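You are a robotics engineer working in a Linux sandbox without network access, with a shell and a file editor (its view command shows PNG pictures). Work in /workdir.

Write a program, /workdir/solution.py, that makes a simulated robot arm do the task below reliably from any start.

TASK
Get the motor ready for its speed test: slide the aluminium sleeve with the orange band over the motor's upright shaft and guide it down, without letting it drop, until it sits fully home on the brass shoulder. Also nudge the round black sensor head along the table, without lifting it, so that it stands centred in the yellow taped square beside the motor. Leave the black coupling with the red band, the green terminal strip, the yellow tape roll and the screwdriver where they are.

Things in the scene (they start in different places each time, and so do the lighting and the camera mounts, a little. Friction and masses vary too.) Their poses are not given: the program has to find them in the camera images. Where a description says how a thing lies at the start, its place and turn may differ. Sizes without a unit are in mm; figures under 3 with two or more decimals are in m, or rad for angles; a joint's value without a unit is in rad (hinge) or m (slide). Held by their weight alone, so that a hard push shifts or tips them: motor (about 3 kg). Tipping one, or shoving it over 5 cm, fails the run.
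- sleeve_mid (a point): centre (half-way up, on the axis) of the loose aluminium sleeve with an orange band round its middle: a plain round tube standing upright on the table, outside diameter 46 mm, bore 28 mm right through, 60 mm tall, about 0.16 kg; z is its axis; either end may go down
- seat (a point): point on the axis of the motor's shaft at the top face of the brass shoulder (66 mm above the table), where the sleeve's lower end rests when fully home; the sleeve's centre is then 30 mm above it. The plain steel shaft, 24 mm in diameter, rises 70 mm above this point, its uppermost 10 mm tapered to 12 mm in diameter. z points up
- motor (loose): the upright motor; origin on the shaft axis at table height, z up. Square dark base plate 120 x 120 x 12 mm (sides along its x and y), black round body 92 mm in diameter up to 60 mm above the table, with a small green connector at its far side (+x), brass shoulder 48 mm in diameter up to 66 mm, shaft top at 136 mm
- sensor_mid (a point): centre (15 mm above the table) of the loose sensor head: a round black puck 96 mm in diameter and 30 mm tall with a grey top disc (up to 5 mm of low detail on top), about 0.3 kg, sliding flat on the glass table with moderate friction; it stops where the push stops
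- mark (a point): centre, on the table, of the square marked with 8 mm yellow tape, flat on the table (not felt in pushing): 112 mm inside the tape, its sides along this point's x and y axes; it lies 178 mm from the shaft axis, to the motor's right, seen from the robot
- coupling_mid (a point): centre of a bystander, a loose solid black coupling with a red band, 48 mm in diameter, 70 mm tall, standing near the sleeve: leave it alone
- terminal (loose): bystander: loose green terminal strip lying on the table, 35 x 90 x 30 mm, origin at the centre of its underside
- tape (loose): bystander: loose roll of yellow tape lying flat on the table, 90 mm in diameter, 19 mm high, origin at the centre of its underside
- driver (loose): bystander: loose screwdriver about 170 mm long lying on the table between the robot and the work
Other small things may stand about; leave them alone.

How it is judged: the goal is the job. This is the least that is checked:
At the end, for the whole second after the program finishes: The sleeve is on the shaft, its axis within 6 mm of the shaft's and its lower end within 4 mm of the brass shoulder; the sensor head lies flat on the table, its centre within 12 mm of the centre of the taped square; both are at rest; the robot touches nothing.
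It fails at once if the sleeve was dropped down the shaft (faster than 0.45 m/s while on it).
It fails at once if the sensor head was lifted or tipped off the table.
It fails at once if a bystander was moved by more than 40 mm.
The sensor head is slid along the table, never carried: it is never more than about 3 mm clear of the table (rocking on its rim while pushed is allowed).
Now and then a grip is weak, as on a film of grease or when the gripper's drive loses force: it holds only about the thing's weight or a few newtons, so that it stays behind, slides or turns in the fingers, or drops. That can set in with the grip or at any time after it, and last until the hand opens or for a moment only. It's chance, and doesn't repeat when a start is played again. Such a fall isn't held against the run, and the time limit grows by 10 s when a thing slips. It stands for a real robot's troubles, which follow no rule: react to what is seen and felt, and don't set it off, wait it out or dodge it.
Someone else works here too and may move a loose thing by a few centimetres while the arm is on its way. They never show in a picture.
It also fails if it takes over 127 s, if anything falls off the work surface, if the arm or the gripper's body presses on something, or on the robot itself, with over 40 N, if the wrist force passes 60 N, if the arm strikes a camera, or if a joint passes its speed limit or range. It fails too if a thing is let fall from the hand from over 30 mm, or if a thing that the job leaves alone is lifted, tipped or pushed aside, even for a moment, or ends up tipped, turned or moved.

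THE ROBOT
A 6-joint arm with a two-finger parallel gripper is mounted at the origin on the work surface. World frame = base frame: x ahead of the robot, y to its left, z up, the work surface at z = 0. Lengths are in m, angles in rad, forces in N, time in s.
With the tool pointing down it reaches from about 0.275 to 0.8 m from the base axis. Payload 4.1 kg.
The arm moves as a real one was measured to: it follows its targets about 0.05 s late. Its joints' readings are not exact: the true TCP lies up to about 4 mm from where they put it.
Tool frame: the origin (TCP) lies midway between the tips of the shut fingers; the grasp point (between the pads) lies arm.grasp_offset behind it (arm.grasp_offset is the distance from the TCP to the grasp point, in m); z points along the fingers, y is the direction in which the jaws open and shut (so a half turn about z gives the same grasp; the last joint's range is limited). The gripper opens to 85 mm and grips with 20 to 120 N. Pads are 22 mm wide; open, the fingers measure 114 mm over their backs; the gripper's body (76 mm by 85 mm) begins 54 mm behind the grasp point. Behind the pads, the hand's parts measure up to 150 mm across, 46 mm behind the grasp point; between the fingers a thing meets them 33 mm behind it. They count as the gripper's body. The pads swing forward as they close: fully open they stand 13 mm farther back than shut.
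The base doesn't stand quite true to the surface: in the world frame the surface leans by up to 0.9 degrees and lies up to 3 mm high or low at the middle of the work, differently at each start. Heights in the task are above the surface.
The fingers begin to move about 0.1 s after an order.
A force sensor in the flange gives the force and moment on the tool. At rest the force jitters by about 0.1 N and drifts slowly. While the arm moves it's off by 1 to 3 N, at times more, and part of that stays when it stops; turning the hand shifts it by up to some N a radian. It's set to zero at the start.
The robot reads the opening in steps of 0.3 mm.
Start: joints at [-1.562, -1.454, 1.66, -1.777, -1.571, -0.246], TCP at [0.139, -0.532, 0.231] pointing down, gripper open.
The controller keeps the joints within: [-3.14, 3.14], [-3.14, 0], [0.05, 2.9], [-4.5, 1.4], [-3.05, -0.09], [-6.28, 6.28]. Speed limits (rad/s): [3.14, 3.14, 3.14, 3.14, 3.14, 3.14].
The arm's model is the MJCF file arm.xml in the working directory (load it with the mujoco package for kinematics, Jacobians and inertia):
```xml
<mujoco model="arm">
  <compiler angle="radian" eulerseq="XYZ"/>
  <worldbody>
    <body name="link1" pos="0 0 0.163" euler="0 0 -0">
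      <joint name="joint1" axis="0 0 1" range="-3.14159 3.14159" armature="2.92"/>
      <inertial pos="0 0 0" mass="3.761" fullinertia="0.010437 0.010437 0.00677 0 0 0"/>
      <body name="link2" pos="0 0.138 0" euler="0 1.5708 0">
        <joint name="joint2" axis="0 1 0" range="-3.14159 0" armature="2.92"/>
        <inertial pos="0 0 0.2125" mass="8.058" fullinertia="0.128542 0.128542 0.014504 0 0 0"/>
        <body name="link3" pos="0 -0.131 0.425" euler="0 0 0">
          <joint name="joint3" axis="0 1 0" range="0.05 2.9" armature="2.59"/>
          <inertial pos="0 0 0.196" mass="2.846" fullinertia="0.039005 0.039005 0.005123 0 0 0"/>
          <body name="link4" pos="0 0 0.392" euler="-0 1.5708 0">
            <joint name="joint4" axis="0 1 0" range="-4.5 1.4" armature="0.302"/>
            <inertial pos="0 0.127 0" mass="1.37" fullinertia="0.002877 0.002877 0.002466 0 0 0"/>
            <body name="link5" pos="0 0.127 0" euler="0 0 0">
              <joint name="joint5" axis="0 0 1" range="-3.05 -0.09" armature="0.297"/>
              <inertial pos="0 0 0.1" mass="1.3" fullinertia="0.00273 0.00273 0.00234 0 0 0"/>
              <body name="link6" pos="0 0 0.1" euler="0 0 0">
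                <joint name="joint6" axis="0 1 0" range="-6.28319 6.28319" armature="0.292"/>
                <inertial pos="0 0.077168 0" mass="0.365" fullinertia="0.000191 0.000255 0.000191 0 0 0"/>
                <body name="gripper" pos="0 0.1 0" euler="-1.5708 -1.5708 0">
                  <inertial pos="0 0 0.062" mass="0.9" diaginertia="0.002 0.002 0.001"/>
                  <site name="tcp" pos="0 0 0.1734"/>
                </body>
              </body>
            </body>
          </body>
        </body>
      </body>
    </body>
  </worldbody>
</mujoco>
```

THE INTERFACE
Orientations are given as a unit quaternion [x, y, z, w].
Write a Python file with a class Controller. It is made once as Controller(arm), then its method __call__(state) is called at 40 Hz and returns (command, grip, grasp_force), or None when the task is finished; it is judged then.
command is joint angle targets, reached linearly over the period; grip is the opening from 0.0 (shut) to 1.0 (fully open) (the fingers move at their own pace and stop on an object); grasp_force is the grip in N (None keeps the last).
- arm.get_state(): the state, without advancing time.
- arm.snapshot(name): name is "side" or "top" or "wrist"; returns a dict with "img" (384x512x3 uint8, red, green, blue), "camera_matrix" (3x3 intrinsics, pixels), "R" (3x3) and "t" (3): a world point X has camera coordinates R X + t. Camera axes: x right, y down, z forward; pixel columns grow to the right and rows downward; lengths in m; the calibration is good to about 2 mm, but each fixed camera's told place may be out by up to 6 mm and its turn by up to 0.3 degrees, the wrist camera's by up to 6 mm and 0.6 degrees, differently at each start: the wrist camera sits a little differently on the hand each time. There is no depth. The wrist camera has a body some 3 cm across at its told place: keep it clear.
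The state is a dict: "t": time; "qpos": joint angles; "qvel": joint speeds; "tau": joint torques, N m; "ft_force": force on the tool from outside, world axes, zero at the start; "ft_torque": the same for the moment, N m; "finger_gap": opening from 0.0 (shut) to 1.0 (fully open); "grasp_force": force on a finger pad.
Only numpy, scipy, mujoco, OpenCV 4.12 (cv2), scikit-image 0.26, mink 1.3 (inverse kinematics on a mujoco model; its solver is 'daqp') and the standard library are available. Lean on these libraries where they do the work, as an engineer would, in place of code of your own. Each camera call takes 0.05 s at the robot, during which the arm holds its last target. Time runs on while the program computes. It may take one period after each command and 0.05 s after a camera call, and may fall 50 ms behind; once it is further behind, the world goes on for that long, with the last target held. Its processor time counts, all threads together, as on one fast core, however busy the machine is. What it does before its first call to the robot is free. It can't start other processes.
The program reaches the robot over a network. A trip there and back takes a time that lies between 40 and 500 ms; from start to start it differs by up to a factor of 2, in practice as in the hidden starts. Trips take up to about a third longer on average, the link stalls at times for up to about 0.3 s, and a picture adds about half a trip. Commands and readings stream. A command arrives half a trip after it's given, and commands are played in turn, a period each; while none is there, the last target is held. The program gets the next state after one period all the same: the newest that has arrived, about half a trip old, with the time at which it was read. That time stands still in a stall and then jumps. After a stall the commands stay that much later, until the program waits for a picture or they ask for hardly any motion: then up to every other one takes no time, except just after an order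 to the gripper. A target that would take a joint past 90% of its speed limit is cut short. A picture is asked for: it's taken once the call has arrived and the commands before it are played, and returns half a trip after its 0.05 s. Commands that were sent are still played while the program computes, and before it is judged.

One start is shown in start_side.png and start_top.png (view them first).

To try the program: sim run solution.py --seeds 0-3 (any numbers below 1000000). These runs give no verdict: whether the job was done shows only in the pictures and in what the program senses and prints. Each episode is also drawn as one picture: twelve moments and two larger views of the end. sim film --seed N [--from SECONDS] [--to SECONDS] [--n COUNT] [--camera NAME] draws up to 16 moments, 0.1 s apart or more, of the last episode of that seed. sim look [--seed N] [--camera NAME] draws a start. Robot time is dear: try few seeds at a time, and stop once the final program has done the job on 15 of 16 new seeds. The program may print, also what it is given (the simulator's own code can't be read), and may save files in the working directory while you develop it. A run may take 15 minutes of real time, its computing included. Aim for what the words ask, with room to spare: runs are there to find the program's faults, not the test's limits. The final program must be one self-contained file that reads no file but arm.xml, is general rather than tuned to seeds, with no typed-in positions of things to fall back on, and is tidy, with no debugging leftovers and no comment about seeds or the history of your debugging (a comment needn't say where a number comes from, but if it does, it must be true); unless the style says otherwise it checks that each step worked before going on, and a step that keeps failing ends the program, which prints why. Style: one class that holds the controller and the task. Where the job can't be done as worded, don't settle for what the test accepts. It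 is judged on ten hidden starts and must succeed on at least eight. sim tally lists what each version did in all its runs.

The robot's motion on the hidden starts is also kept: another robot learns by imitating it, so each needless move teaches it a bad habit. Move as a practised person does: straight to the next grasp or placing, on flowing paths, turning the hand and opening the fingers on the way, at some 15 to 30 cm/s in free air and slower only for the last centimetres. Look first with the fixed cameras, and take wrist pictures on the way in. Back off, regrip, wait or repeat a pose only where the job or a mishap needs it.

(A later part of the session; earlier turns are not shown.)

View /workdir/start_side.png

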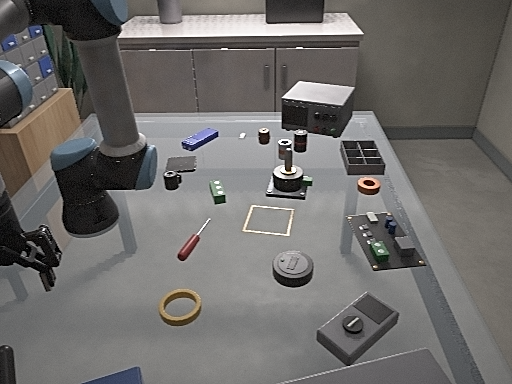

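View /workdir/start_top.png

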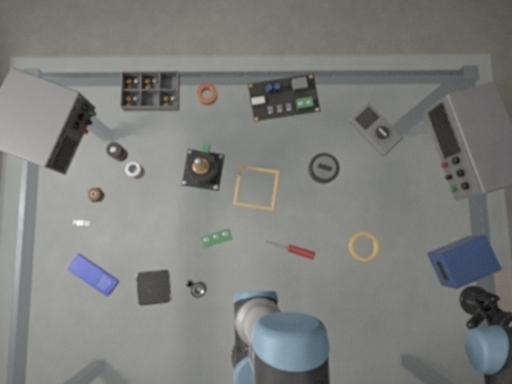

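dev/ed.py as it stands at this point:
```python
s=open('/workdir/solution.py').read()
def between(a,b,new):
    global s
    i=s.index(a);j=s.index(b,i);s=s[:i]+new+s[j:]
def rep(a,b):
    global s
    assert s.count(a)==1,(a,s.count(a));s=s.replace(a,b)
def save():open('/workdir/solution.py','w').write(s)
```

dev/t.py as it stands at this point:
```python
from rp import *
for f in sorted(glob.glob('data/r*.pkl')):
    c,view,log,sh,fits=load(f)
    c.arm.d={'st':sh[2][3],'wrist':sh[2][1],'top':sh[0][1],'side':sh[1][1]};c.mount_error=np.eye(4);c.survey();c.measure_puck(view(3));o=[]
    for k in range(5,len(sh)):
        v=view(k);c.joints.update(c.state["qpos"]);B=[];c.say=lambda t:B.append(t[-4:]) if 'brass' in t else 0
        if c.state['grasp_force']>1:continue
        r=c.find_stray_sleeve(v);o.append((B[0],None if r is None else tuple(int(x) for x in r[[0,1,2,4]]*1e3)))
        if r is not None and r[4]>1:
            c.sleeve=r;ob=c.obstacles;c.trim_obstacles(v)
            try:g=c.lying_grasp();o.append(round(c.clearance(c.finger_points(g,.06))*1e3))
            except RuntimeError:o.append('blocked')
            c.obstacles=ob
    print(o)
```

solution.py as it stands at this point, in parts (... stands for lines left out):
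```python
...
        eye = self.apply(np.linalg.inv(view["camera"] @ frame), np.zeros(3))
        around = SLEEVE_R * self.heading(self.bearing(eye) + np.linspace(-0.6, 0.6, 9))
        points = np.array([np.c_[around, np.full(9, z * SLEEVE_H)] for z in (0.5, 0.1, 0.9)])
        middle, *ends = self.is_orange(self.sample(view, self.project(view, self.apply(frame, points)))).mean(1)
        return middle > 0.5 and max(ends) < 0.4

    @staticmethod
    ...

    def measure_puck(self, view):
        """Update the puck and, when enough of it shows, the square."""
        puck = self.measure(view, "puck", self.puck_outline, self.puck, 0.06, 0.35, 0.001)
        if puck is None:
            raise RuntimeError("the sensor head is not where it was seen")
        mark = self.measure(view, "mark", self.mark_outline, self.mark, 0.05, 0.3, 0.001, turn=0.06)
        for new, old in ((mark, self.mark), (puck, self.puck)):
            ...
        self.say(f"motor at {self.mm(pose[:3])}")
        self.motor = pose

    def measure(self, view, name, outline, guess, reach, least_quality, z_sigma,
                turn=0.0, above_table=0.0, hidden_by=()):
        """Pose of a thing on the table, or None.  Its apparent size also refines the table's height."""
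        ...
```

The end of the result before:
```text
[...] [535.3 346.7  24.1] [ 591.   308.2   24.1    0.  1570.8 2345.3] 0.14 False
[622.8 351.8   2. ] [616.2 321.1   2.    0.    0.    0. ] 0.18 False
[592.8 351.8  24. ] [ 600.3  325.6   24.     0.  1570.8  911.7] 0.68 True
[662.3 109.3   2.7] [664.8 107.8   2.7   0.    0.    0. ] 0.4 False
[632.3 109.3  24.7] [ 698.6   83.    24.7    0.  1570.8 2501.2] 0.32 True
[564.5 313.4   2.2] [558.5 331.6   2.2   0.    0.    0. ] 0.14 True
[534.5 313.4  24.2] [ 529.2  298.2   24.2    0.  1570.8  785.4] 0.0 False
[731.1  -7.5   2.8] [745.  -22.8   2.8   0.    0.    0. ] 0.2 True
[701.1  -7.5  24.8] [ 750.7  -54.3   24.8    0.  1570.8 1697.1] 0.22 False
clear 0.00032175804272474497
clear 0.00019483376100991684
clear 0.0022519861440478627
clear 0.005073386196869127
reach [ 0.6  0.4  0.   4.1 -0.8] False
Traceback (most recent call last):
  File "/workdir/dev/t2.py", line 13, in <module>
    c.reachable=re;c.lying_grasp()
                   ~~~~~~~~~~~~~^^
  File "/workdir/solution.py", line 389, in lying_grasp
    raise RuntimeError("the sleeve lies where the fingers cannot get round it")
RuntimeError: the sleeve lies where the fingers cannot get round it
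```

```bash
cd /workdir/dev; python - <<'E'
from ed import *
import ed,re
rep('''        middle, *ends = self.is_orange(self.sample(view, self.project(view, self.apply(frame, points)))).mean(1)
        return middle > 0.5 and max(ends) < 0.4''','''        middle, *ends = np.median(self.sample(view, self.project(view, self.apply(frame, points))), axis=1)
        return self.is_orange(middle) and all(end[2] < 0.6 * middle[2] for end in ends)''')
ed.s=re.sub(r' +self\.say\(f"   held .*\n.*\n','',ed.s)
ed.s=re.sub(r' +self\.say\(f"   .*\n','',ed.s)
ed.s=re.sub(r'self\.measure\(view, "\w+", ','self.measure(view, ',ed.s)
rep("def measure(self, view, name, outline","def measure(self, view, outline")
save()
E
cd ..; python dev/t.py | cut -c1-200 | tail -4; sed -n 1,470p solution.py
```

```bash
cd /workdir; sed -n '470,$p' solution.py
```

```text
"""Nudge the sensor head into its taped square, then seat the sleeve on the motor shaft.

The fixed cameras give the layout.  The wrist camera, calibrated against the finger pads,
measures each thing just before it is touched and checks each result.

A hand pose is (x, y, z, yaw, pitch): the TCP, the heading of the tool's x axis (the camera's
side) and a tilt about the jaw axis.  A thing's pose is (x, y, z, roll, pitch, yaw) of the centre
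of its underside.  Units are m, rad, N and s.
"""
import cv2
import mink
import mujoco
import numpy as np
from scipy import ndimage
from scipy.optimize import least_squares
from scipy.spatial import cKDTree
from scipy.spatial.transform import Rotation

# Things
SLEEVE_R, BORE_R, SLEEVE_H = 0.023, 0.014, 0.060
BAND_Z = (0.022, 0.038)
PUCK_R, PUCK_H = 0.048, 0.030
PLATE_HALF, PLATE_H, BODY_R, BODY_H = 0.060, 0.012, 0.046, 0.060
SHOULDER_R, SEAT_H, SHAFT_R, SHAFT_H = 0.024, 0.066, 0.012, 0.136
MARK_INNER, MARK_OUTER, MARK_DISTANCE = 0.056, 0.064, 0.178
DRIVER_LENGTH = 0.170
# Rounded edges make these outlines differ a little from the true sizes (measured in wrist pictures).
SEEN_PUCK_R, SEEN_PLATE_HALF, SEEN_SLEEVE_R, SEEN_BORE_R = 0.04675, 0.0593, 0.0220, 0.0143

# Hand
STROKE, PAD_HALF, FINGER_THICK = 0.085, 0.011, 0.015
PUSH_GAP, GRASP_GAP, NARROW_GAP = 0.060, 0.072, 0.060
GRIP_FORCE, WEAK_GRIP = 20.0, 10.0
LEAN = np.pi / 4        # a lying sleeve is taken at -LEAN and so stands upright at +LEAN
GRASP_HEIGHT = 0.047    # grasp point above the sleeve's lower end: the shaft's tip clears the palm
PUSH_HEIGHT = 0.007     # TCP above the table; the part-open fingers end some 6 mm higher
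PUCK_LEAD = PAD_HALF + np.sqrt(PUCK_R**2 - (PUSH_GAP / 2)**2)   # TCP to the pushed puck's centre

# Motion
PERIOD = 0.025
FAST, NEAR, PUSH, TOUCH = 0.28, 0.14, 0.12, 0.04
OVERTRAVEL = 0.0015     # how far the stiff arm may press on before a contact is reported
ACCELERATION = 0.7
METRIC = np.array([1, 1, 1, 0.17, 0.35])     # path length per unit of each hand coordinate
CLEAR_HEIGHT = SHAFT_H + 0.045      # TCP height for passing over the motor
LOOK_HEIGHT = 0.10                  # and over everything else
BUMP_FORCE, JAM_FORCE, CONTACT_FORCE = 25.0, 10.0, 3.5
PUCK_TOLERANCE = 0.005
GOOD_SLEEVE_FIT = 0.4
ATTEMPTS = 4
UP = np.array([0, 0, 1.0, 0, 0])

# Plan views cover the arm's reach; rows run along x and columns along y.
CELL, PLAN_ORIGIN, PLAN_SHAPE = 0.002, np.array([0.15, -0.6]), (350, 600)

# Kinds of edge: weights on the (light, yellow, red) step to the left of a stroke, and whether
# the step may have either sign.
DARK, YELLOW, BRASS, ORANGE, ANY = (-1, 0, 0, 0), (0, 1.5, 0, 0), (0.6, 0.6, 0, 0), (0, 1, 1, 0), (1.5, 0, 0, 1)


class Controller:
    def __init__(self, arm):
        self.arm = arm
        self.model = mujoco.MjModel.from_xml_path("arm.xml")
        self.data = mujoco.MjData(self.model)
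        self.joints = mink.Configuration(self.model)
        self.reach_task = mink.FrameTask("tcp", "site", 1.0, 1.0)
        self.state = self.pose = self.steps = None
        self.gap = STROKE
        self.camera_in_hand = None      # the wrist camera's told pose in the tool frame
        self.mount_error = np.eye(4)    # tool frame as the told camera sees it
        self.heights = []               # measured table heights: (x, y, z, sigma)
        self.layout_is_rough = True     # until the overhead camera's error has been measured
        self.lag = 0.0                  # from a command to the reading of its effect
        self.obstacles = None           # xy points of everything seen standing on the table
        self.motor = self.mark = self.puck = self.sleeve = None
        self.held = None                # the gripped sleeve's frame in the tool frame

    def __call__(self, state):
        self.state = state
        if self.steps is None:
            q = state["qpos"]
            self.joints.update(q)
            self.pose = np.r_[self.measured_hand()[:3, 3], q[0] - q[5], 0.0]
            self.steps = self.job()
        try:
            next(self.steps)
        except StopIteration:
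            return None
        except RuntimeError as reason:
            self.say(f"giving up: {reason}")
            return None
        self.solve_ik(self.joints, self.pose)
        return self.joints.q.copy(), self.gap / STROKE, GRIP_FORCE

    def say(self, text):
        print(f"{self.state['t']:5.1f} s  {text}")

    # ------------------------------------------------------------------ the task

    def job(self):
        self.survey()
        placed = seated = False
        for _ in range(ATTEMPTS + 1):
            if not placed:
                yield from self.place_puck()
            if not seated:
                yield from self.place_sleeve()
            view = yield from self.look_at_result()
            placed, seated = self.puck_is_placed(view), self.seated_sleeve(view) is not None
            if placed and seated:
                self.say("done: sleeve seated, sensor head centred")
                return
            if not seated:
                yield from self.search_for_sleeve()
                seated = self.on_shaft(self.sleeve)
        raise RuntimeError("the finished work keeps failing its check")

    def survey(self):
        """Find everything with the fixed cameras and calibrate the wrist camera."""
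        start = self.state["t"]
        top, side = self.look("top"), self.look("side")
        self.calibrate_wrist_camera()
        self.lag = (self.state["t"] - start) / 3
        self.motor = self.find_motor(top)
        self.mark = self.find_mark(top)
        self.puck = self.find_puck(top)
        self.sleeve = self.find_standing_sleeve(top, side)
        self.obstacles = self.find_obstacles(top)
        self.say(f"motor {self.mm(self.motor[:2])}, square {self.mm(self.mark[:2])}, "
                 f"sensor head {self.mm(self.puck[:2])}, sleeve {self.mm(self.sleeve[:2])}")

    def place_puck(self):
        """Push the puck home, cradled between the two part-open fingers."""
        cradled = False
        for _ in range(ATTEMPTS):
            if cradled:
                legs = [(self.pose + np.r_[self.mark[:2] - self.puck[:2], 0, 0, 0], TOUCH)]
            else:
                yield from self.travel(self.push_route()[0] + 0.06 * UP, PUSH_GAP)
                self.measure_puck(self.look("wrist"))
                route = self.push_route()
                if self.layout_is_rough:    # stop short, to see the square before the last stretch
                    route = route[:max(3, len(route) - 2)]
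                legs = [(route[0] + 0.035 * UP, NEAR), (route[0], NEAR), (route[1], TOUCH)]
                legs += [(pose, PUSH) for pose in route[2:]]
            if not (yield from self.move(legs, blend=0.012, until=self.force_exceeds(BUMP_FORCE))):
                self.say("the push met an obstruction")
                cradled = False
                continue
            ahead = self.heading(self.pose[3])
            cradle = self.pose[:2] + PUCK_LEAD * ahead
            self.puck[:2] = cradle
            self.measure_puck(self.look("wrist"))
            if self.puck_error() < PUCK_TOLERANCE:
                return
            cradled = (np.linalg.norm(self.puck[:2] - cradle) < 0.005
                       and (self.mark[:2] - self.puck[:2]) @ ahead > 0.7 * self.puck_error())
        raise RuntimeError("the sensor head will not go into the square")

    def place_sleeve(self):
        for _ in range(ATTEMPTS + 1):
            if (yield from self.pick_sleeve()) and (yield from self.carry_sleeve()) \
                    and (yield from self.slide_sleeve_on()):
                return
            yield from self.search_for_sleeve()
            if self.on_shaft(self.sleeve):
                return
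        raise RuntimeError("the sleeve could not be brought onto the shaft")

    def pick_sleeve(self):
        """Look at the sleeve on the way in, then take it by what is to be its upper half."""
        lying = self.is_lying(self.sleeve)
        choose_grasp = self.lying_grasp if lying else self.standing_grasp
        grasp = choose_grasp()
        gap = NARROW_GAP if lying else GRASP_GAP
        above = np.r_[grasp[:2], self.table(grasp) + LOOK_HEIGHT, grasp[3], 0]
        if lying or np.linalg.norm(above[:3] - self.pose[:3]) > 0.04:   # else it was just found from here
            yield from self.travel(above, gap)
            if not self.measure_sleeve(self.look("wrist")):
                return False
            grasp = choose_grasp()
        self.gap = gap
        backward = -np.r_[self.hand_frame(grasp)[:3, 2], 0, 0]
        legs = [(grasp + 0.055 * backward + (0.025 * UP if lying else 0), NEAR), (grasp, NEAR)]
        if not (yield from self.move(legs, blend=0.012, until=self.force_exceeds(BUMP_FORCE))):
            self.say("the fingers met something on the way down")
            return False
        self.held = np.linalg.inv(self.hand_frame(grasp)) @ self.frame(self.sleeve)
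        if self.held[2, 2] > 0:     # the end nearer the hand is the top
            self.held = self.held @ self.frame([0, 0, SLEEVE_H, 0, np.pi, 0])
        return (yield from self.close_on_sleeve())

    def carry_sleeve(self):
        """Bring the sleeve upright over the shaft, stopping to look if the grip gives way."""
        pick = self.pose
        speed = FAST if abs(pick[4]) < 0.1 else NEAR
        gives_way = self.grip_is_weak
        while True:
            hover = self.hand_for_upright(np.r_[self.motor[:2], self.table(self.motor) + SHAFT_H + 0.03])
            over = np.r_[self.pose[:2], hover[2], self.pose[3:] + 0.3 * (hover[3:] - self.pose[3:])]
            if (yield from self.move([(over, speed), (hover, speed)], until=gives_way)):
                return True
            self.say(f"the grip gave way ({self.state['grasp_force']:.1f} N on the pad)")
            if self.sleeve_lost() or not self.measure_held_sleeve(self.look("wrist")):
                return False
            overlap = SLEEVE_H - self.held[2, 3]
            if (self.grip_is_weak() or overlap < 0.018) and np.linalg.norm(self.pose[:2] - pick[:2]) < 0.05:
                yield from self.put_back(pick)
                return False
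            gives_way = self.sleeve_lost

    def put_back(self, pick):
        """Lower a badly held sleeve to where it was taken from, for a fresh grip."""
        ends = self.apply(self.hand_frame(pick) @ self.held, np.array([[0, 0, 0], [0, 0, SLEEVE_H]]))
        rest = pick + (self.sleeve[2] - ends[:, 2].min()) * UP
        legs = [(np.r_[rest[:2], self.pose[2], rest[3:]], NEAR), (rest + 0.012 * UP, NEAR), (rest, TOUCH / 2)]
        pressed = self.force_exceeds(JAM_FORCE)
        yield from self.move(legs, blend=0.02, until=lambda: pressed() or self.sleeve_lost())

    def slide_sleeve_on(self):
        """Line the sleeve up with the shaft by eye, lower it and let go once it sits."""
        hover = self.pose
        for _ in range(ATTEMPTS):
            view = self.look("wrist")
            if not self.measure_held_sleeve(view):
                return False
            self.measure_motor(view)
            if (yield from self.lower_onto_shaft()):
                yield from self.release()
                return True
            if self.sleeve_lost():
                self.say("the sleeve slipped out of the fingers")
                return False
            self.say("the sleeve caught on the shaft")
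            yield from self.move([(np.r_[self.pose[:2], hover[2], self.pose[3:]], NEAR)])
        raise RuntimeError("the sleeve keeps catching on the shaft")

    def lower_onto_shaft(self):
        """Guide the sleeve down until the shoulder is felt.  False if it is blocked or lost."""
        foot = self.motor[:3] + [0, 0, SEAT_H]
        entry = SHAFT_H - SEAT_H
        creep = np.clip(OVERTRAVEL / self.lag, 0.002, 0.005)
        stages = [(entry + 0.012, NEAR), (entry + 0.003, NEAR), (entry - 0.012, TOUCH),
                  (0.010, 2 * TOUCH), (0.003, TOUCH / 2), (-0.0055, creep)]     # (height, speed down to it)
        rest = self.state["ft_force"].copy()
        jammed = self.force_exceeds(JAM_FORCE, rest)

        def height():
            return self.measured_hand()[2, 3] - seat[2]

        def sits():
            return height() < 0.007 and self.state["ft_force"][2] - rest[2] > CONTACT_FORCE

        for _ in range(ATTEMPTS):
            seat = self.hand_for_upright(foot)
            gives_way = self.sleeve_lost if self.grip_is_weak() else self.grip_is_weak
            legs = [(seat + h * UP, speed) for h, speed in stages if seat[2] + h < self.pose[2]]
            if (yield from self.move(legs, blend=0.004, until=lambda: sits() or jammed() or gives_way())):
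                self.say("the shoulder was not felt: the sleeve may have slid home in the fingers")
                return True
            force = self.state["ft_force"] - rest
            if force[2] > CONTACT_FORCE:    # take back the overtravel
                self.pose = np.r_[self.pose[:2], seat[2] + height() - 0.0005, self.pose[3:]]
            if sits():
                self.say(f"shoulder felt {self.mm(height())} from the expected height")
                return True
            self.say(f"stopped {self.mm(height())} above the seat: force {force.round(1)} N, "
                     f"{self.state['grasp_force']:.0f} N on the pad")
            sideways = np.linalg.norm(force[:2])
            pressing = jammed() and force[2] > 2 * sideways
            if jammed() and not pressing:
                give = 0.0012 * force[:2] / sideways
                foot[:2] += give
                yield from self.move([(self.pose + np.r_[give, 0, 0, 0], TOUCH)])
            yield
            if not self.measure_held_sleeve(self.look("wrist")):
                return False
            if pressing and self.pose[2] - self.hand_for_upright(foot)[2] > 0.02:
                return False
        return False

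    def search_for_sleeve(self):
        """Let go, and look for the sleeve from ever further off."""
        if self.gap == 0:
            yield from self.release()
        here = self.pose
        close = CLEAR_HEIGHT + 0.02 if np.linalg.norm(here[:2] - self.motor[:2]) < 0.12 else LOOK_HEIGHT
        viewpoints = [np.r_[here[:2], max(here[2], close), here[3], 0]]
        for swing, radius in ((0, np.linalg.norm(here[:2]) - 0.04), (0, 0.35), (0.5, 0.55), (-0.6, 0.55)):
            viewpoints.append(np.r_[radius * self.heading(self.bearing(here) + swing), 0.32, here[3] + swing, 0])
        for pose in viewpoints:
            yield from self.travel(pose)
            view = self.look("wrist")
            sleeve = self.find_stray_sleeve(view)
            if sleeve is not None:
                self.sleeve = sleeve
                self.trim_obstacles(view)
                self.say(f"sleeve found {'lying' if self.is_lying(sleeve) else 'upright'} at {self.mm(sleeve[:3])}")
                return
        raise RuntimeError("the sleeve got away and cannot be found")

    def look_at_result(self):
        height = self.table(self.motor) + CLEAR_HEIGHT
        yield from self.travel(np.r_[self.motor[:2], height, self.viewing_yaw(), 0])
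        return self.look("wrist")

    def puck_is_placed(self, view):
        self.measure_puck(view)
        return self.puck_error() < 1.5 * PUCK_TOLERANCE

    def seated_sleeve(self, view):
        """The sleeve's pose if it is seen down on the shoulder, else None."""
        seat = np.r_[self.motor[:2], self.motor[2] + SEAT_H, 0, 0, 0]
        shoulder = self.project(view, seat[:3] + self.circle((SHAFT_R + SHOULDER_R) / 2, 0, 36))
        if np.mean(self.sample(view, shoulder[None])[..., 1] > 0.15) > 0.45:
            return None     # the brass is bare
        pose, quality = self.fit(view, self.sleeve_outline, [seat], [.01, .01, .005, 0, 0, 0], 0.006)
        return pose if quality > GOOD_SLEEVE_FIT and self.on_shaft(pose) else None

    def on_shaft(self, sleeve):
        offset = sleeve[:3] - self.motor[:3] - [0, 0, SEAT_H]
        return np.linalg.norm(offset[:2]) < 0.007 and abs(offset[2]) < 0.012

    def puck_error(self):
        return np.linalg.norm(self.puck[:2] - self.mark[:2])

    @staticmethod
    def is_lying(sleeve):
        return abs(sleeve[4]) > 1.0

    def centre_of(self, sleeve):
        return self.apply(self.frame(sleeve), np.array([0, 0, SLEEVE_H / 2]))

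    # ------------------------------------------------------------------ choosing grasps and routes

    def push_route(self):
        """Hand poses for the push, from just behind the puck: straight unless something is in the way."""
        start, goal = self.puck[:2], self.mark[:2]
        distance = np.linalg.norm(goal - start)
        bearing = self.nearest_turn(self.bearing(goal - start))
        u = np.linspace(0, 1, max(3, int(distance / 0.012)))[:, None]
        best_cost, best = np.inf, None
        for bend in np.radians([0, 10, -10, 20, -20, 30, -30, 40, -40]):
            if abs(bend) > distance / 0.15:
                continue
            knee = start + 0.5 * distance * self.heading(bearing + bend)
            centres = (1 - u)**2 * start + 2 * u * (1 - u) * knee + u**2 * goal
            tangents = (1 - u) * (knee - start) + u * (goal - knee)
            yaws = self.nearest_turn(self.bearing(tangents), bearing)
            hands = centres - PUCK_LEAD * self.heading(yaws)
            hands = np.vstack([hands[0] - 0.010 * self.heading(yaws[0]), hands])
            route = [np.r_[xy, self.table(xy) + PUSH_HEIGHT, yaw, 0]
                     for xy, yaw in zip(hands, np.r_[yaws[0], yaws])]
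            room = min(self.clearance(centres[:-1]) - PUCK_R,
                       self.clearance(np.vstack([self.finger_points(p, PUSH_GAP) for p in route])))
            cost = abs(bend) + 100 * max(0.0, 0.012 - room)
            if cost < best_cost:
                best_cost, best = cost, route
        return best

    def standing_grasp(self):
        """Top grasp with room for the fingers and the least turning."""
        position = self.sleeve[:3] + [0, 0, GRASP_HEIGHT - self.arm.grasp_offset]
        arrived = np.linalg.norm(self.pose[:2] - position[:2]) < 0.08
        easy = self.pose[3] if arrived else self.viewing_yaw(0.0)

        def cost(pose):
            room = self.clearance(self.finger_points(pose, GRASP_GAP, FINGER_THICK + 0.01))
            return abs(pose[3] - easy) + 60 * max(0.0, 0.022 - room)

        return min((np.r_[position, yaw, 0] for yaw in easy + np.arange(-12, 13) * np.pi / 24), key=cost)

    def lying_grasp(self):
        """Grasp with the hand leaning over whichever end of the lying sleeve leaves it more room."""
        centre = self.centre_of(self.sleeve)
        options = []
        for yaw in self.nearest_turn(self.sleeve[5] + np.array([0, np.pi])):
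            pose = np.r_[centre[:2] - (GRASP_HEIGHT - SLEEVE_H / 2) * self.heading(yaw), centre[2] + 0.005, yaw, -LEAN]
            pose[:3] += self.arm.grasp_offset * self.hand_frame(pose)[:3, 2]
            behind = [pose - np.r_[back * self.heading(yaw), 0, 0, 0] for back in np.arange(0, 0.12, 0.02)]
            finger_room = self.clearance(np.vstack([self.finger_points(p, NARROW_GAP) for p in behind[:2]]))
            body_room = self.clearance(np.vstack([self.finger_points(p, 0, 0.06) for p in behind[2:]]))
            if finger_room > CELL and self.reachable(pose):
                options.append((min(body_room, 0.03) - 0.002 * abs(yaw - self.pose[3]), pose))
        if not options:
            raise RuntimeError("the sleeve lies where the fingers cannot get round it")
        return max(options, key=lambda option: option[0])[1]

    def hand_for_upright(self, foot):
        """Hand pose that stands the held sleeve upright with its lower end at foot."""
        pitch = -np.arctan2(self.held[0, 2], -self.held[2, 2])
        if abs(pitch) < 0.2:
            yaw = self.viewing_yaw()
        else:   # lean from the base's side, not from beyond the motor, where the arm runs out of reach
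            inward = self.nearest_turn(self.bearing(foot) + (np.pi if pitch > 0 else 0), self.pose[3])
            yaw = np.clip(self.pose[3], inward - np.pi / 2, inward + np.pi / 2)
        pose = np.r_[0, 0, 0, yaw, pitch]
        pose[:3] = foot - self.hand_frame(pose)[:3, :3] @ self.held[:3, 3]
        return pose

    def viewing_yaw(self, yaw=None):
        """The heading nearest to yaw at which the wrist camera over the motor also sees the square."""
        yaw = self.pose[3] if yaw is None else yaw
        bearing = self.nearest_turn(self.bearing(self.mark[:2] - self.motor[:2]), yaw)
        return bearing + np.copysign(np.clip(abs(yaw - bearing), 1.2, 1.65), yaw - bearing)

    def reachable(self, pose):
        joints = mink.Configuration(self.model, self.joints.q)
        for step in np.linspace(self.pose, pose, 8):
            self.solve_ik(joints, step)
        error = np.linalg.norm(self.reach_task.compute_error(joints))
        return error < 1e-3 and 0.35 < joints.q[2] < 2.6 and -2.7 < joints.q[4] < -0.45

    def finger_points(self, pose, gap, thickness=FINGER_THICK):
        across = gap / 2 + np.linspace(0, thickness, 3)
        local = np.array([[x, side * y, 0] for x in (-PAD_HALF, PAD_HALF) for y in across for side in (1, -1)])
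        return self.apply(self.hand_frame(pose), local)[:, :2]

    def clearance(self, points):
        return self.obstacles.query(points)[0].min()

    # ------------------------------------------------------------------ moving and feeling

    def travel(self, goal, gap=None):
        """Free-air move that leaves upward and arches over the motor when it has to."""
        start = self.pose
        line = np.linspace(start[:2], goal[:2], 30)
        past_motor = np.linalg.norm(line - self.motor[:2], axis=1).min() < 0.13
        height = max(goal[2], CLEAR_HEIGHT if past_motor else LOOK_HEIGHT)
        legs = []
        if start[2] < PUCK_H and np.linalg.norm(start[:2] - self.puck[:2]) < PUCK_LEAD + 0.01:
            start = start - np.r_[0.008 * self.heading(start[3]), -0.002, 0, 0]
            legs.append((start, NEAR))
        if start[2] < height:
            legs.append((np.r_[start[:2], height, start[3:]], FAST))
        if np.linalg.norm(goal[:2] - start[:2]) > 0.05:
            approach = goal + 0.1 * (start - goal)
            legs.append((np.r_[approach[:2], max(height, goal[2] + 0.04), goal[3:]], FAST))
        legs.append((goal, FAST))
        if not (yield from self.move(legs, gap=gap, until=self.force_exceeds(BUMP_FORCE + 15))):
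            raise RuntimeError("the hand struck something in free air")

    def move(self, legs, blend=0.08, until=None, gap=None):
        """Flow through (pose, speed) legs, setting the gap half-way.  False if `until` cut it short."""
        path = self.time_path(legs, blend)
        for i, pose in enumerate(path):
            if until is not None and until():
                yield from self.brake(path[max(i - 1, 0):])
                return False
            if gap is not None and i >= len(path) // 2:
                self.gap = gap
            self.pose = pose
            yield
        return True

    def brake(self, path):
        speed = np.linalg.norm((path[min(1, len(path) - 1)] - path[0]) * METRIC) / PERIOD
        ticks = int(speed / (3 * ACCELERATION * PERIOD))
        for index in np.cumsum(np.linspace(1, 0, ticks + 2)[1:-1]):
            self.pose = np.array([np.interp(index, np.arange(len(path)), c) for c in path.T])
            yield

    def time_path(self, legs, blend):
        """One pose per period along the legs, with rounded corners and limited acceleration."""
        corners, speeds = [self.pose], []
        for pose, speed in legs:
            if np.linalg.norm((pose - corners[-1]) * METRIC) > 1e-4:
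                corners.append(pose)
                speeds.append(speed)
Traceback (most recent call last):
  File "/workdir/dev/t.py", line 8, in <module>
    r=c.find_stray_sleeve(v);o.append((B[0],None if r is None else tuple(int(x) for x in r[[0,1,2,4]]*1e3)))
                                       ~^^^
IndexError: list index out of range
```

```text
                speeds.append(speed)
        if not speeds:
            return self.pose[None]
        corners = np.array(corners) * METRIC
        lengths = np.linalg.norm(np.diff(corners, axis=0), axis=1)
        directions = np.diff(corners, axis=0) / lengths[:, None]
        points, caps = [corners[:1]], [[0.0]]
        for k, speed in enumerate(speeds):
            last = k == len(speeds) - 1
            before = 0 if last else min(blend, lengths[k] / 2)
            count = int(lengths[k] / 0.002) + 3
            points.append(np.linspace(points[-1][-1], corners[k + 1] - before * directions[k], count)[1:])
            caps.append(np.full(count - 1, speed))
            if not last:
                after = min(blend, lengths[k + 1] / 2)
                u = np.linspace(0, 1, 21)[1:, None]
                points.append(corners[k + 1] - (1 - u)**2 * before * directions[k]
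                              + u**2 * after * directions[k + 1])
                caps.append(np.repeat([speed, speeds[k + 1]], 10))
        points, caps = np.vstack(points), np.concatenate(caps)
        keep = np.r_[True, np.linalg.norm(np.diff(points, axis=0), axis=1) > 1e-7]
        points, caps = points[keep], caps[keep]
        steps = np.linalg.norm(np.diff(points, axis=0), axis=1)
        turning = np.linalg.norm(np.diff(np.diff(points, axis=0) / steps[:, None], axis=0), axis=1)
        curvature = 2 * turning / (steps[1:] + steps[:-1]) + 1e-6
        caps[1:-1] = np.minimum(caps[1:-1], np.sqrt(1.5 * ACCELERATION / curvature))
        caps[-1] = 0.0
        ramp = 2 * ACCELERATION * np.r_[0, np.cumsum(steps)]
        squared = np.minimum(np.minimum.accumulate(caps**2 - ramp) + ramp,
                             np.minimum.accumulate((caps**2 + ramp)[::-1])[::-1] - ramp)
        speed = np.sqrt(np.maximum(squared, 1e-8))
        times = np.r_[0, np.cumsum(2 * steps / (speed[1:] + speed[:-1]))]
        ticks = np.arange(-PERIOD, times[-1] + 3 * PERIOD, PERIOD)
        path = np.column_stack([np.interp(ticks, times, c) for c in points.T])
        return ndimage.uniform_filter1d(path, 5, axis=0, mode="nearest") / METRIC

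    def close_on_sleeve(self):
        self.gap = 0
        for _ in range(60):
            yield
            if self.sleeve_lost() or (not self.grip_is_weak()):
                break
        good = abs(self.opening() - 2 * SLEEVE_R) < 0.004 and not self.grip_is_weak()
        self.say(f"fingers closed at {self.mm(self.opening())} with {self.state['grasp_force']:.0f} N"
                 + ("" if good else ": no proper grip"))
        return good

    def release(self):
        self.gap = GRASP_GAP if abs(self.pose[4]) < 0.2 else NARROW_GAP
        for _ in range(11):
            yield

    def opening(self):
        return self.state["finger_gap"] * STROKE

    def sleeve_lost(self):
        return self.opening() < 2 * SLEEVE_R - 0.005

    def grip_is_weak(self):
        return self.state["grasp_force"] < WEAK_GRIP

    def force_exceeds(self, limit, rest=None):
        rest = self.state["ft_force"].copy() if rest is None else rest
        return lambda: np.linalg.norm(self.state["ft_force"] - rest) > limit

    # ------------------------------------------------------------------ finding things in a whole picture

    def find_motor(self, view):
        light = self.plan(view, view["features"][..., 0], BODY_H)
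        brass = self.ring(self.plan(view, view["features"][..., 1], SEAT_H), 0.018)
        xy, score = self.peak(np.minimum(1 - self.ring(light, 0.038).max(0), 2 * brass.mean(0)))
        if score < 0.2:
            raise RuntimeError("the motor is not in the pictures")
        guesses = [np.r_[xy, 0, 0, 0, yaw] for yaw in np.arange(-0.75, 0.8, 0.075)]
        return self.fit(view, self.motor_outline, guesses, [.01, .01, 0, 0, 0, .2], 0.006)[0]

    def find_mark(self, view):
        yaw = self.motor[5]
        guess = np.r_[self.motor[:2] + MARK_DISTANCE * self.heading(yaw - np.pi / 2), 0, 0, 0, yaw]
        pose, quality = self.fit(view, lambda eye: self.mark_outline(eye, blur=0.003), [guess],
                                 [.05, .05, 0, 0, 0, .2], 0.051, step=0.003)
        if quality < 0.3:
            raise RuntimeError("the taped square is not in the pictures")
        return pose

    def find_puck(self, view):
        light = self.plan(view, view["features"][..., 0], PUCK_H)
        rim = self.ring(light, PUCK_R - 0.005)
        contrast = np.minimum(self.ring(light, PUCK_R + 0.010) - rim, 2 * (self.ring(light, 0.030) - rim))
        xy, score = self.peak((contrast.mean(0) + contrast.min(0)) / 2)
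        if score < 0.12:
            raise RuntimeError("the sensor head is not in the pictures")
        return self.fit(view, self.puck_outline, [np.r_[xy, 0, 0, 0, 0]], [.01, .01, 0, 0, 0, 0], 0.006)[0]

    def find_standing_sleeve(self, top, side):
        """A pale, colourless ring round a darker bore from above, with an orange band from the side."""
        light = self.plan(top, top["features"][..., 0], SLEEVE_H)
        tint = self.plan(top, np.abs(top["features"][..., 1:]).sum(2), SLEEVE_H)
        wall = (SLEEVE_R + BORE_R) / 2
        face = self.ring(light, wall)
        bore = (np.minimum((face - cv2.GaussianBlur(light, (0, 0), 2)).min(0), 0.2)
                - np.maximum(0.9 - face.mean(0), 0)
                - np.maximum(self.ring(tint, wall).mean(0) - 0.08, 0)
                - np.maximum(0.75 - self.ring(light, SLEEVE_R + 0.005).mean(0), 0))
        orange = np.clip(side["features"][..., 1:].min(2), 0, 0.2)
        xy, score = self.peak(bore + cv2.blur(self.plan(side, orange, BAND_Z[0]), (7, 11)))
        if score < 0.1:
            raise RuntimeError("the sleeve is not in the pictures")
        return np.r_[xy, 0, 0, 0, 0]

    def find_stray_sleeve(self, view):
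        """The sleeve on the shaft, standing or lying, wherever something orange shows; or None."""
        seated = self.seated_sleeve(view)
        if seated is not None:
            return seated
        orange = self.is_orange(self.plan(view, view["features"], SLEEVE_H / 2))
        places = [PLAN_ORIGIN + CELL * cells.mean(0) for cells in self.blobs(orange) if 8 < len(cells) < 600]
        places.sort(key=lambda xy: self.clearance(xy[None]) < 2 * CELL)     # new things first
        best_quality, best = GOOD_SLEEVE_FIT, None
        for xy in places[:4]:
            z = self.table(xy)
            lying = [np.r_[xy - SLEEVE_H / 2 * self.heading(yaw), z + SEEN_SLEEVE_R, 0, np.pi / 2, yaw]
                     for yaw in np.arange(16) * np.pi / 16]
            for guesses, turn, reach in (([np.r_[xy, z, 0, 0, 0]], 0, 0.034), (lying, 0.2, 0.016)):
                pose, quality = self.fit(view, self.sleeve_outline, guesses, [.03, .03, 0, 0, 0, turn], reach,
                                         finalists=2)
                if quality > best_quality and self.shows_band(view, pose):
                    best_quality, best = quality, pose
        return best

    def shows_band(self, view, pose):
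        """Whether a sleeve at this pose would be orange round its middle and not near its ends."""
        frame = self.frame(pose)
        eye = self.apply(np.linalg.inv(view["camera"] @ frame), np.zeros(3))
        around = SLEEVE_R * self.heading(self.bearing(eye) + np.linspace(-0.6, 0.6, 9))
        points = np.array([np.c_[around, np.full(9, z * SLEEVE_H)] for z in (0.5, 0.1, 0.9)])
        middle, *ends = np.median(self.sample(view, self.project(view, self.apply(frame, points))), axis=1)
        return self.is_orange(middle) and all(end[2] < 0.6 * middle[2] for end in ends)

    @staticmethod
    def is_orange(features):
        light, yellow, red = np.moveaxis(features, -1, 0)
        return (light > 0.3) & (red > 0.06) & (red > 0.6 * yellow) & (red < 2.0 * yellow)

    def find_obstacles(self, view):
        """Whatever differs from the bare table, less the tape, the puck and the sleeve."""
        light, yellow, red = np.moveaxis(self.plan(view, view["features"], 0.01), 2, 0)
        solid = ((light < 0.7) | (light > 1.25) | (np.hypot(*np.gradient(light)) > 0.035)
                 | (np.abs(yellow) > 0.15) | (np.abs(red) > 0.12))
        cells = np.argwhere(solid)
        points = PLAN_ORIGIN + CELL * cells
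        local = (points - self.mark[:2]) @ self.frame(self.mark)[:2, :2]
        on_tape = (np.abs(local).max(1) < MARK_OUTER + 0.008) & (red[solid] < 0.2)
        keep = ~on_tape
        for pose, radius, height in ((self.puck, PUCK_R, PUCK_H), (self.sleeve, SLEEVE_R, SLEEVE_H)):
            keep &= ~self.shadowed(view, np.c_[points, np.full(len(points), 0.01)],
                                   [(pose, radius + 0.012, height)])
        return cKDTree(np.vstack([points[keep], self.driver_blade(light, (red > 0.25) & (yellow < red))]))

    def trim_obstacles(self, view):
        """Drop the obstacle points round the sleeve that a closer picture shows to be bare table."""
        points = self.obstacles.data
        pixels = self.project(view, np.c_[points, np.full(len(points), self.table(self.sleeve))])
        near = np.flatnonzero(np.linalg.norm(points - self.sleeve[:2], axis=1) < 0.1)
        if len(near):
            light, yellow, red = self.sample(view, pixels[None, near])[0].T
            bare = (np.abs(light - 1) < 0.15) & (np.abs(yellow) + np.abs(red) < 0.08)
            self.obstacles = cKDTree(np.delete(points, near[bare & self.in_picture(view, pixels[near])], axis=0))

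    def driver_blade(self, light, red):
        """Points along the screwdriver's thin blade, which is too faint to show up by itself."""
        ridge = np.abs(light - cv2.GaussianBlur(light, (0, 0), 4))
        for cells in self.blobs(red)[:3]:
            centre = cells.mean(0)
            axis = np.linalg.svd(cells - centre, full_matrices=False)[2][0]
            length = np.ptp(cells @ axis)
            if length > 2.5 * np.ptp(cells @ [-axis[1], axis[0]]):
                along = np.arange(length / 2 + 4, DRIVER_LENGTH / CELL - length / 2)[:, None]
                blade = max((centre + along * axis, centre - along * axis),
                            key=lambda line: ndimage.map_coordinates(ridge, line.T, order=1).sum())
                return PLAN_ORIGIN + CELL * blade
        return np.empty((0, 2))

    @staticmethod
    def blobs(mask):
        """The cells of each connected patch, largest first."""
        labels, _ = ndimage.label(mask)
        patches = [np.argwhere(labels[box] == k + 1) + [box[0].start, box[1].start]
                   for k, box in enumerate(ndimage.find_objects(labels))]
        return sorted(patches, key=len, reverse=True)

    @staticmethod
    def plan(view, image, z):
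        """The picture resampled onto the horizontal plane at height z."""
        R, t = view["camera"][:3, :3], view["camera"][:3, 3]
        homography = view["K"] @ np.c_[CELL * R[:, 1], CELL * R[:, 0], R @ np.r_[PLAN_ORIGIN, z] + t]
        return cv2.warpPerspective(np.ascontiguousarray(image), homography, PLAN_SHAPE[::-1],
                                   flags=cv2.INTER_LINEAR | cv2.WARP_INVERSE_MAP,
                                   borderMode=cv2.BORDER_REPLICATE)

    @staticmethod
    def ring(plan, radius):
        """For every cell of a plan view, the values at twelve points on a circle round it."""
        shifts = [radius / CELL * np.array([np.cos(a), np.sin(a)]) for a in np.arange(12) * np.pi / 6]
        return np.stack([cv2.warpAffine(plan, np.c_[np.eye(2), shift], PLAN_SHAPE[::-1],
                                        borderMode=cv2.BORDER_REPLICATE) for shift in shifts])

    @staticmethod
    def peak(score):
        cell = np.unravel_index(score.argmax(), score.shape)
        return PLAN_ORIGIN + CELL * np.array(cell), score[cell]

    # ------------------------------------------------------------------ measuring with the wrist camera

    def calibrate_wrist_camera(self):
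        """Correct the told camera mount so that the open pads appear where they are."""
        view = self.look("wrist")
        in_hand = dict(view, camera=view["camera"] @ view["hand"], hand=None)
        pose, quality = self.fit(in_hand, self.pads_outline, [np.zeros(6)], [.004, .004, .004, 0, 0, .005],
                                 0.009, step=0.001)
        if quality < 0.5:
            raise RuntimeError("the finger pads are not in the wrist picture")
        self.mount_error = self.frame(pose)

    def measure_puck(self, view):
        """Update the puck and, when enough of it shows, the square."""
        puck = self.measure(view, self.puck_outline, self.puck, 0.06, 0.35, 0.001)
        if puck is None:
            raise RuntimeError("the sensor head is not where it was seen")
        mark = self.measure(view, self.mark_outline, self.mark, 0.05, 0.3, 0.001, turn=0.06)
        for new, old in ((mark, self.mark), (puck, self.puck)):
            # A small difference is the overhead camera's error; a larger one means the thing was moved.
            if self.layout_is_rough and new is not None and np.linalg.norm(new[:2] - old[:2]) < 0.015:
                self.shift_layout(new[:2] - old[:2])
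        self.puck = puck
        if mark is not None:
            self.mark = mark
        self.say(f"sensor head {self.mm(self.puck[:2] - self.mark[:2])} from the square's centre"
                 + (" as last seen" if mark is None else ""))

    def shift_layout(self, shift):
        """Carry the overhead camera's error over to the rest of what it saw."""
        for pose in (self.mark, self.motor, self.sleeve):
            pose[:2] += shift
        self.obstacles = cKDTree(self.obstacles.data + shift)
        self.layout_is_rough = False

    def measure_sleeve(self, view):
        lying = self.is_lying(self.sleeve)
        pose = self.measure(view, self.sleeve_outline, self.sleeve, 0.055, GOOD_SLEEVE_FIT, 0.0025,
                            turn=0.1 * lying, above_table=SEEN_SLEEVE_R * lying)
        if pose is None:
            self.say("the sleeve is not where it was seen")
            return False
        self.say(f"sleeve at {self.mm(pose[:3])}")
        self.sleeve = pose
        return True

    def measure_motor(self, view):
        sleeve = ((view["hand"] @ self.held)[:3, 3], SLEEVE_R + 0.003, SLEEVE_H)
        pose = self.measure(view, self.motor_outline, self.motor, 0.05, 0.25, 0.0015, turn=0.12,
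                            hidden_by=[sleeve])
        if pose is None:
            raise RuntimeError("the motor is not where it was seen")
        self.say(f"motor at {self.mm(pose[:3])}")
        self.motor = pose

    def measure(self, view, outline, guess, reach, least_quality, z_sigma,
                turn=0.0, above_table=0.0, hidden_by=()):
        """Pose of a thing on the table, or None.  Its apparent size also refines the table's height."""
        guess = np.r_[guess[:2], self.table(guess) + above_table, guess[3:]]
        guesses = [guess + [0, 0, 0, 0, 0, angle] for angle in {-turn, 0, turn}]
        pose, quality = self.fit(view, outline, guesses, [.05, .05, .004, 0, 0, 2 * turn], reach,
                                 hidden_by=hidden_by)
        if quality < least_quality:
            return None
        self.heights.append(np.r_[pose[:2], pose[2] - above_table, z_sigma])
        pose[2] = self.table(pose) + above_table
        return self.fit(view, outline, [pose], [.01, .01, 0, 0, 0, 2 * turn], 0.002, hidden_by=hidden_by)[0]

    def measure_held_sleeve(self, view):
        """Update how the sleeve sits in the fingers, where it may have slid or turned.  False if it is gone."""
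        if self.sleeve_lost():
            self.say("the sleeve is no longer in the hand")
            return False
        hand, bare_view = view["hand"], dict(view, hand=None)
        expected = self.pose_of(hand @ self.held, self.pose[3])
        pivot = np.array([0, 0, -self.arm.grasp_offset])
        guesses = []
        for tilt in np.arange(-3, 4) * 0.12:
            turned = self.frame(np.r_[pivot, 0, tilt, 0]) @ self.frame(np.r_[-pivot, 0, 0, 0]) @ self.held
            guesses += [self.pose_of(hand @ turned, self.pose[3]) - [0, 0, slide, 0, 0, 0]
                        for slide in np.arange(0, 0.026, 0.005)]
        pose, quality = self.fit(bare_view, self.sleeve_outline, [expected], [.003, .003, .003, 0, .03, 0], 0.004)
        moved, moved_quality = self.fit(bare_view, self.sleeve_outline, guesses, [.003, .003, .003, 0, .06, 0],
                                        0.004, finalists=4)
        if moved_quality > quality + 0.08:
            pose, quality = moved, moved_quality
        if quality < 0.3:
            self.say("the held sleeve shows poorly: going by where it was gripped")
            return True
        if abs(pose[2] - expected[2]) < 0.004 and abs(pose[4] - expected[4]) < 0.05:
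            pose[2], pose[4] = (pose[2] + expected[2]) / 2, expected[4]     # unmoved, within the noise
            pose = self.fit(bare_view, self.sleeve_outline, [pose], [.003, .003, 0, 0, 0, 0], 0.002, step=0.001)[0]
        self.held = np.linalg.inv(hand) @ self.frame(pose)
        self.say(f"sleeve's foot at {self.mm(self.held[:3, 3])} in the hand")
        return True

    def table(self, where):
        """Height of the table: a plane through the measurements, drawn toward level at zero."""
        rows = np.array(self.heights).reshape(-1, 4)
        design = np.c_[np.ones(len(rows)), rows[:, :2] - where[:2]] / rows[:, 3:]
        prior = np.diag([1 / 0.005, 1 / 0.008, 1 / 0.008])
        return np.linalg.lstsq(np.vstack([design, prior]), np.r_[rows[:, 2] / rows[:, 3], 0, 0, 0])[0][0]

    def look(self, name):
        """A picture as (light, yellow, red) relative to the table, with the camera's pose."""
        shot = self.arm.snapshot(name)
        self.state = self.arm.get_state()
        image = shot["img"]
        camera, hand = np.eye(4), None
        camera[:3, :3], camera[:3, 3] = shot["R"], shot["t"]
        small = cv2.resize(image, None, fx=0.25, fy=0.25, interpolation=cv2.INTER_AREA)
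        if name == "wrist":
            if self.camera_in_hand is None:
                self.camera_in_hand = camera @ self.measured_hand()
            hand = np.linalg.inv(camera) @ self.camera_in_hand
            camera = self.camera_in_hand @ self.mount_error @ np.linalg.inv(hand)
            table = np.percentile(small[:len(small) * 3 // 5], 60, axis=(0, 1))
        else:
            table = cv2.resize(cv2.medianBlur(small, 21), image.shape[1::-1])
        ratio = cv2.GaussianBlur(image.astype(np.float32), (0, 0), 0.7) / (table + 1.0)
        features = cv2.transform(ratio, np.array([[1 / 3, 1 / 3, 1 / 3], [0.5, 0.5, -1], [1, -1, 0]]))
        return dict(features=features.astype(np.float32), K=shot["camera_matrix"], camera=camera, hand=hand)

    # ------------------------------------------------------------------ fitting outlines to edges

    def fit(self, view, outline, guesses, sigma, reach, step=0.002, hidden_by=(), finalists=1):
        """Pose at which an outline best lies on the picture's edges, and the share of it that does.

        Each guess is shifted over a grid within `reach`; the best finalists are then refined.
        """
        span = np.arange(-reach, reach + step / 2, step)
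        offsets = np.array([(x, y, 0) for x in span for y in span], np.float32)
        starts = []
        for guess in guesses:
            _, points, normals, kinds, shown = self.trace(view, outline, guess, hidden_by)
            pixels = self.project(view, points[::2].astype(np.float32) + offsets[:, None])
            steps = np.clip(self.edge_step(view, pixels, 2.0 * normals[::2], kinds[::2]), -0.1, 0.2)
            scores = (steps * shown[::2] if hidden_by else steps).mean(1)
            starts.append((scores.max(), guess + np.r_[offsets[scores.argmax()], 0, 0, 0]))
        starts.sort(key=lambda start: -start[0])
        results = [self.refine(view, outline, pose, np.array(sigma, float), hidden_by)
                   for _, pose in starts[:finalists]]
        return max(results, key=lambda result: result[1])

    def refine(self, view, outline, prior, sigma, hidden_by):
        """Robust least squares on the nearby edges, over the coordinates with a nonzero prior `sigma`."""
        pose, free = prior.copy(), sigma > 0
        for window in (4.0, 2.5, 1.5):
            local, points, normals, kinds, shown = self.trace(view, outline, pose, hidden_by)
            across = np.arange(-window, window + 0.05, 0.125)[:, None, None]
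            pixels = self.project(view, points) + across * normals
            steps = self.edge_step(view, pixels, 0.8 * normals, kinds)
            strongest = steps.argmax(0)
            found = shown & (steps.max(0) > 0.04) & (strongest > 0) & (strongest < len(across) - 1)
            edges = pixels[strongest, np.arange(len(points))][found]
            if found.sum() < 12:
                return pose, 0.0

            def residuals(values):
                trial = pose.copy()
                trial[free] = values
                seen = self.project(view, self.apply(self.frame(trial), local[found]))
                return np.r_[((seen - edges) * normals[found]).sum(1), (trial - prior)[free] / sigma[free]]

            result = least_squares(residuals, pose[free], loss="soft_l1", f_scale=0.5, x_scale=sigma[free],
                                   max_nfev=12)
            pose[free] = result.x
        return pose, np.sum(np.abs(result.fun[:found.sum()]) < 1.0) / len(points)

    def trace(self, view, outline, pose, hidden_by):
        """An outline's own and world points, their leftward image normals, edge kinds and visibility."""
        frame = self.frame(pose)
        strokes = outline(self.apply(np.linalg.inv(view["camera"] @ frame), np.zeros(3)))
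        local = np.vstack([line[keep] for line, _, keep in strokes])
        tangents = np.vstack([np.gradient(line, axis=0)[keep] for line, _, keep in strokes])
        kinds = np.vstack([np.tile(kind, (len(line), 1))[keep] for line, kind, keep in strokes])
        points = self.apply(frame, local)
        pixels = self.project(view, points)
        along = self.project(view, self.apply(frame, local + 0.01 * tangents)) - pixels
        normals = along[:, ::-1] * [1, -1] / np.linalg.norm(along, axis=1, keepdims=True)
        shown = self.in_picture(view, pixels) & ~self.shadowed(view, points, hidden_by)
        if view["hand"] is not None:
            to_hand = np.linalg.inv(view["hand"])
            eye = self.apply(to_hand @ np.linalg.inv(view["camera"]), np.zeros(3))
            rays = self.apply(to_hand, points) - eye
            x, y, _ = (eye + rays * (-0.015 - eye[2]) / rays[:, 2:]).T     # where they pass the pad tips
            shown &= (x > PAD_HALF + 0.004) | ((np.abs(y) < self.opening() / 2 - 0.002) & (x > -0.024))
        return local, points, normals, kinds.astype(np.float32), shown

    def shadowed(self, view, points, cylinders):
        """Which points are hidden behind upright cylinders, each (foot, radius, height)."""
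        eye = self.apply(np.linalg.inv(view["camera"]), np.zeros(3))
        hidden = np.zeros(len(points), bool)
        for foot, radius, height in cylinders:
            for z in foot[2] + np.linspace(0, height, 5):
                crossing = eye + (points - eye) * (z - eye[2]) / (points[:, 2:] - eye[2])
                hidden |= np.linalg.norm(crossing[:, :2] - foot[:2], axis=1) < radius
        return hidden

    @staticmethod
    def in_picture(view, pixels):
        return ((pixels > 3) & (pixels < np.array(view["features"].shape[1::-1]) - 4)).all(1)

    @staticmethod
    def sample(view, pixels):
        return cv2.remap(view["features"], pixels.astype(np.float32), None, cv2.INTER_LINEAR,
                         borderMode=cv2.BORDER_REPLICATE)

    def edge_step(self, view, pixels, reach, kinds):
        left, right = self.sample(view, pixels + reach), self.sample(view, pixels - reach)
        step = np.einsum("...nc,nc->...n", left - right, kinds[:, :3])
        return np.where(kinds[:, 3] > 0, np.abs(step), step)

    # An outline lists strokes (points, kind of edge, which points to use) as seen from `eye`,
    # all in the thing's own frame.  Circles and squares run anticlockwise, the inside on their left.

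    def puck_outline(self, eye):
        bottom, top = self.circle(SEEN_PUCK_R, 0, 96), self.circle(SEEN_PUCK_R, PUCK_H, 96)
        facing = top[:, :2] @ eye[:2] > PUCK_R**2
        return [(top, DARK, ~facing), (bottom, DARK, facing)]

    def mark_outline(self, eye, blur=0.0):
        return ([(side[::-1], YELLOW, slice(None)) for side in self.square(MARK_INNER - blur, 0, 0.048)]
                + [(side, YELLOW, slice(None)) for side in self.square(MARK_OUTER + blur, 0, 0.056)])

    def motor_outline(self, eye):
        def past(line, radius, height):
            crossing = line + (eye - line) * (height - line[:, 2:]) / (eye[2] - line[:, 2:])
            rays = np.linspace(line, crossing, 6)
            return np.linalg.norm(rays[..., :2], axis=2).min(0) > radius + 0.002

        shoulder = self.circle(SHOULDER_R, SEAT_H, 64)
        strokes = [(shoulder, BRASS, past(shoulder, SHAFT_R, SHAFT_H))]
        for side in self.square(SEEN_PLATE_HALF, PLATE_H, 0.054):
            if side.mean(0)[:2] @ eye[:2] > PLATE_HALF**2:
                side[:, 2] = 0
            by_connector = (side[:, 0] > BODY_R) & (np.abs(side[:, 1]) < 0.02)
            strokes.append((side, DARK, past(side, BODY_R, BODY_H) & ~by_connector))
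        return strokes

    def sleeve_outline(self, eye):
        lower, upper = (self.circle(SLEEVE_R, z, 48) for z in BAND_Z)
        facing = lower[:, :2] @ eye[:2] > 1.3 * SLEEVE_R**2
        strokes = [(lower, ORANGE, facing), (upper[::-1], ORANGE, facing[::-1])]
        for z, end_on in ((0, eye[2] < -0.03), (SLEEVE_H, eye[2] > SLEEVE_H + 0.03)):
            if end_on:
                strokes += [(self.circle(radius, z, 48), ANY, slice(None)) for radius in (SEEN_SLEEVE_R, SEEN_BORE_R)]
            else:
                strokes.append((self.circle(SEEN_SLEEVE_R, z, 48), ANY, facing))
        distance = np.linalg.norm(eye[:2])
        if distance > 2 * SLEEVE_R:     # the band's flanks
            for side in (1, -1):
                flank = SLEEVE_R * self.heading(self.bearing(eye) + side * np.arccos(SLEEVE_R / distance))
                line = np.linspace(np.r_[flank, BAND_Z[0] + 0.002], np.r_[flank, BAND_Z[1] - 0.002], 6)
                strokes.append((line[::side], ORANGE, slice(None)))
        return strokes

    @staticmethod
    def pads_outline(eye):
        """Silhouette of the open pads' tips in the tool frame, measured with a calibrated wrist camera."""
        x, inner, outer, z = 0.0098, STROKE / 2, STROKE / 2 + 0.0074, -0.0145
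        right = [np.linspace((x, outer, z - 0.006), (x, outer, z - 0.001), 6),
                 np.linspace((x, outer - 0.0015, z), (x, inner + 0.0015, z), 10),
                 np.linspace((x - 0.003, inner, z), (0.003 - x, inner, z), 14),
                 np.linspace((-x, inner, z - 0.003), (-x, inner, z - 0.010), 8)]
        left = [line[::-1] * [1, -1, 1] for line in right]
        return [(line, DARK, slice(None)) for line in right + left]

    @staticmethod
    def circle(radius, z, count):
        angles = np.arange(count) * 2 * np.pi / count
        return np.c_[radius * np.cos(angles), radius * np.sin(angles), np.full(count, z)]

    @staticmethod
    def square(half, z, extent):
        side = np.linspace((half, -extent, z), (half, extent, z), 20)
        return [Rotation.from_euler("z", k * np.pi / 2).apply(side) for k in range(4)]

    # ------------------------------------------------------------------ geometry

    def solve_ik(self, joints, pose, iterations=2):
        self.reach_task.set_target(mink.SE3.from_matrix(self.hand_frame(pose)))
        for _ in range(iterations):
            joints.integrate_inplace(mink.solve_ik(joints, [self.reach_task], 1.0, "daqp", damping=1e-5), 1.0)

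    def measured_hand(self):
        self.data.qpos[:] = self.state["qpos"]
        mujoco.mj_kinematics(self.model, self.data)
        hand, tcp = np.eye(4), self.data.site("tcp")
        hand[:3, :3], hand[:3, 3] = tcp.xmat.reshape(3, 3), tcp.xpos
        return hand

    def hand_frame(self, pose):
        return self.frame([*pose[:3], np.pi, pose[4], pose[3]])

    @staticmethod
    def frame(pose):
        matrix = np.eye(4)
        matrix[:3, :3], matrix[:3, 3] = Rotation.from_euler("xyz", pose[3:]).as_matrix(), pose[:3]
        return matrix

    def pose_of(self, frame, yaw):
        """Pose of a round thing whose axis leans only along the heading yaw."""
        return np.r_[frame[:3, 3], 0, np.arctan2(frame[:2, 2] @ self.heading(yaw), frame[2, 2]), yaw]

    @staticmethod
    def apply(frame, points):
        return points @ frame[:3, :3].T + frame[:3, 3]

    @staticmethod
    def project(view, points):
        matrix = (view["K"] @ view["camera"][:3]).astype(points.dtype)
        rays = points @ matrix[:, :3].T + matrix[:, 3]
        return rays[..., :2] / rays[..., 2:]

    @staticmethod
    def heading(yaw):
        return np.stack([np.cos(yaw), np.sin(yaw)], axis=-1)

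    @staticmethod
    def bearing(vector):
        return np.arctan2(vector[..., 1], vector[..., 0])

    @staticmethod
    def nearest_turn(yaw, centre=np.pi / 2):
        return centre + (yaw - centre + np.pi) % (2 * np.pi) - np.pi

    @staticmethod
    def mm(length):
        return ", ".join(f"{1000 * value:.1f}" for value in np.atleast_1d(length)) + " mm"
```

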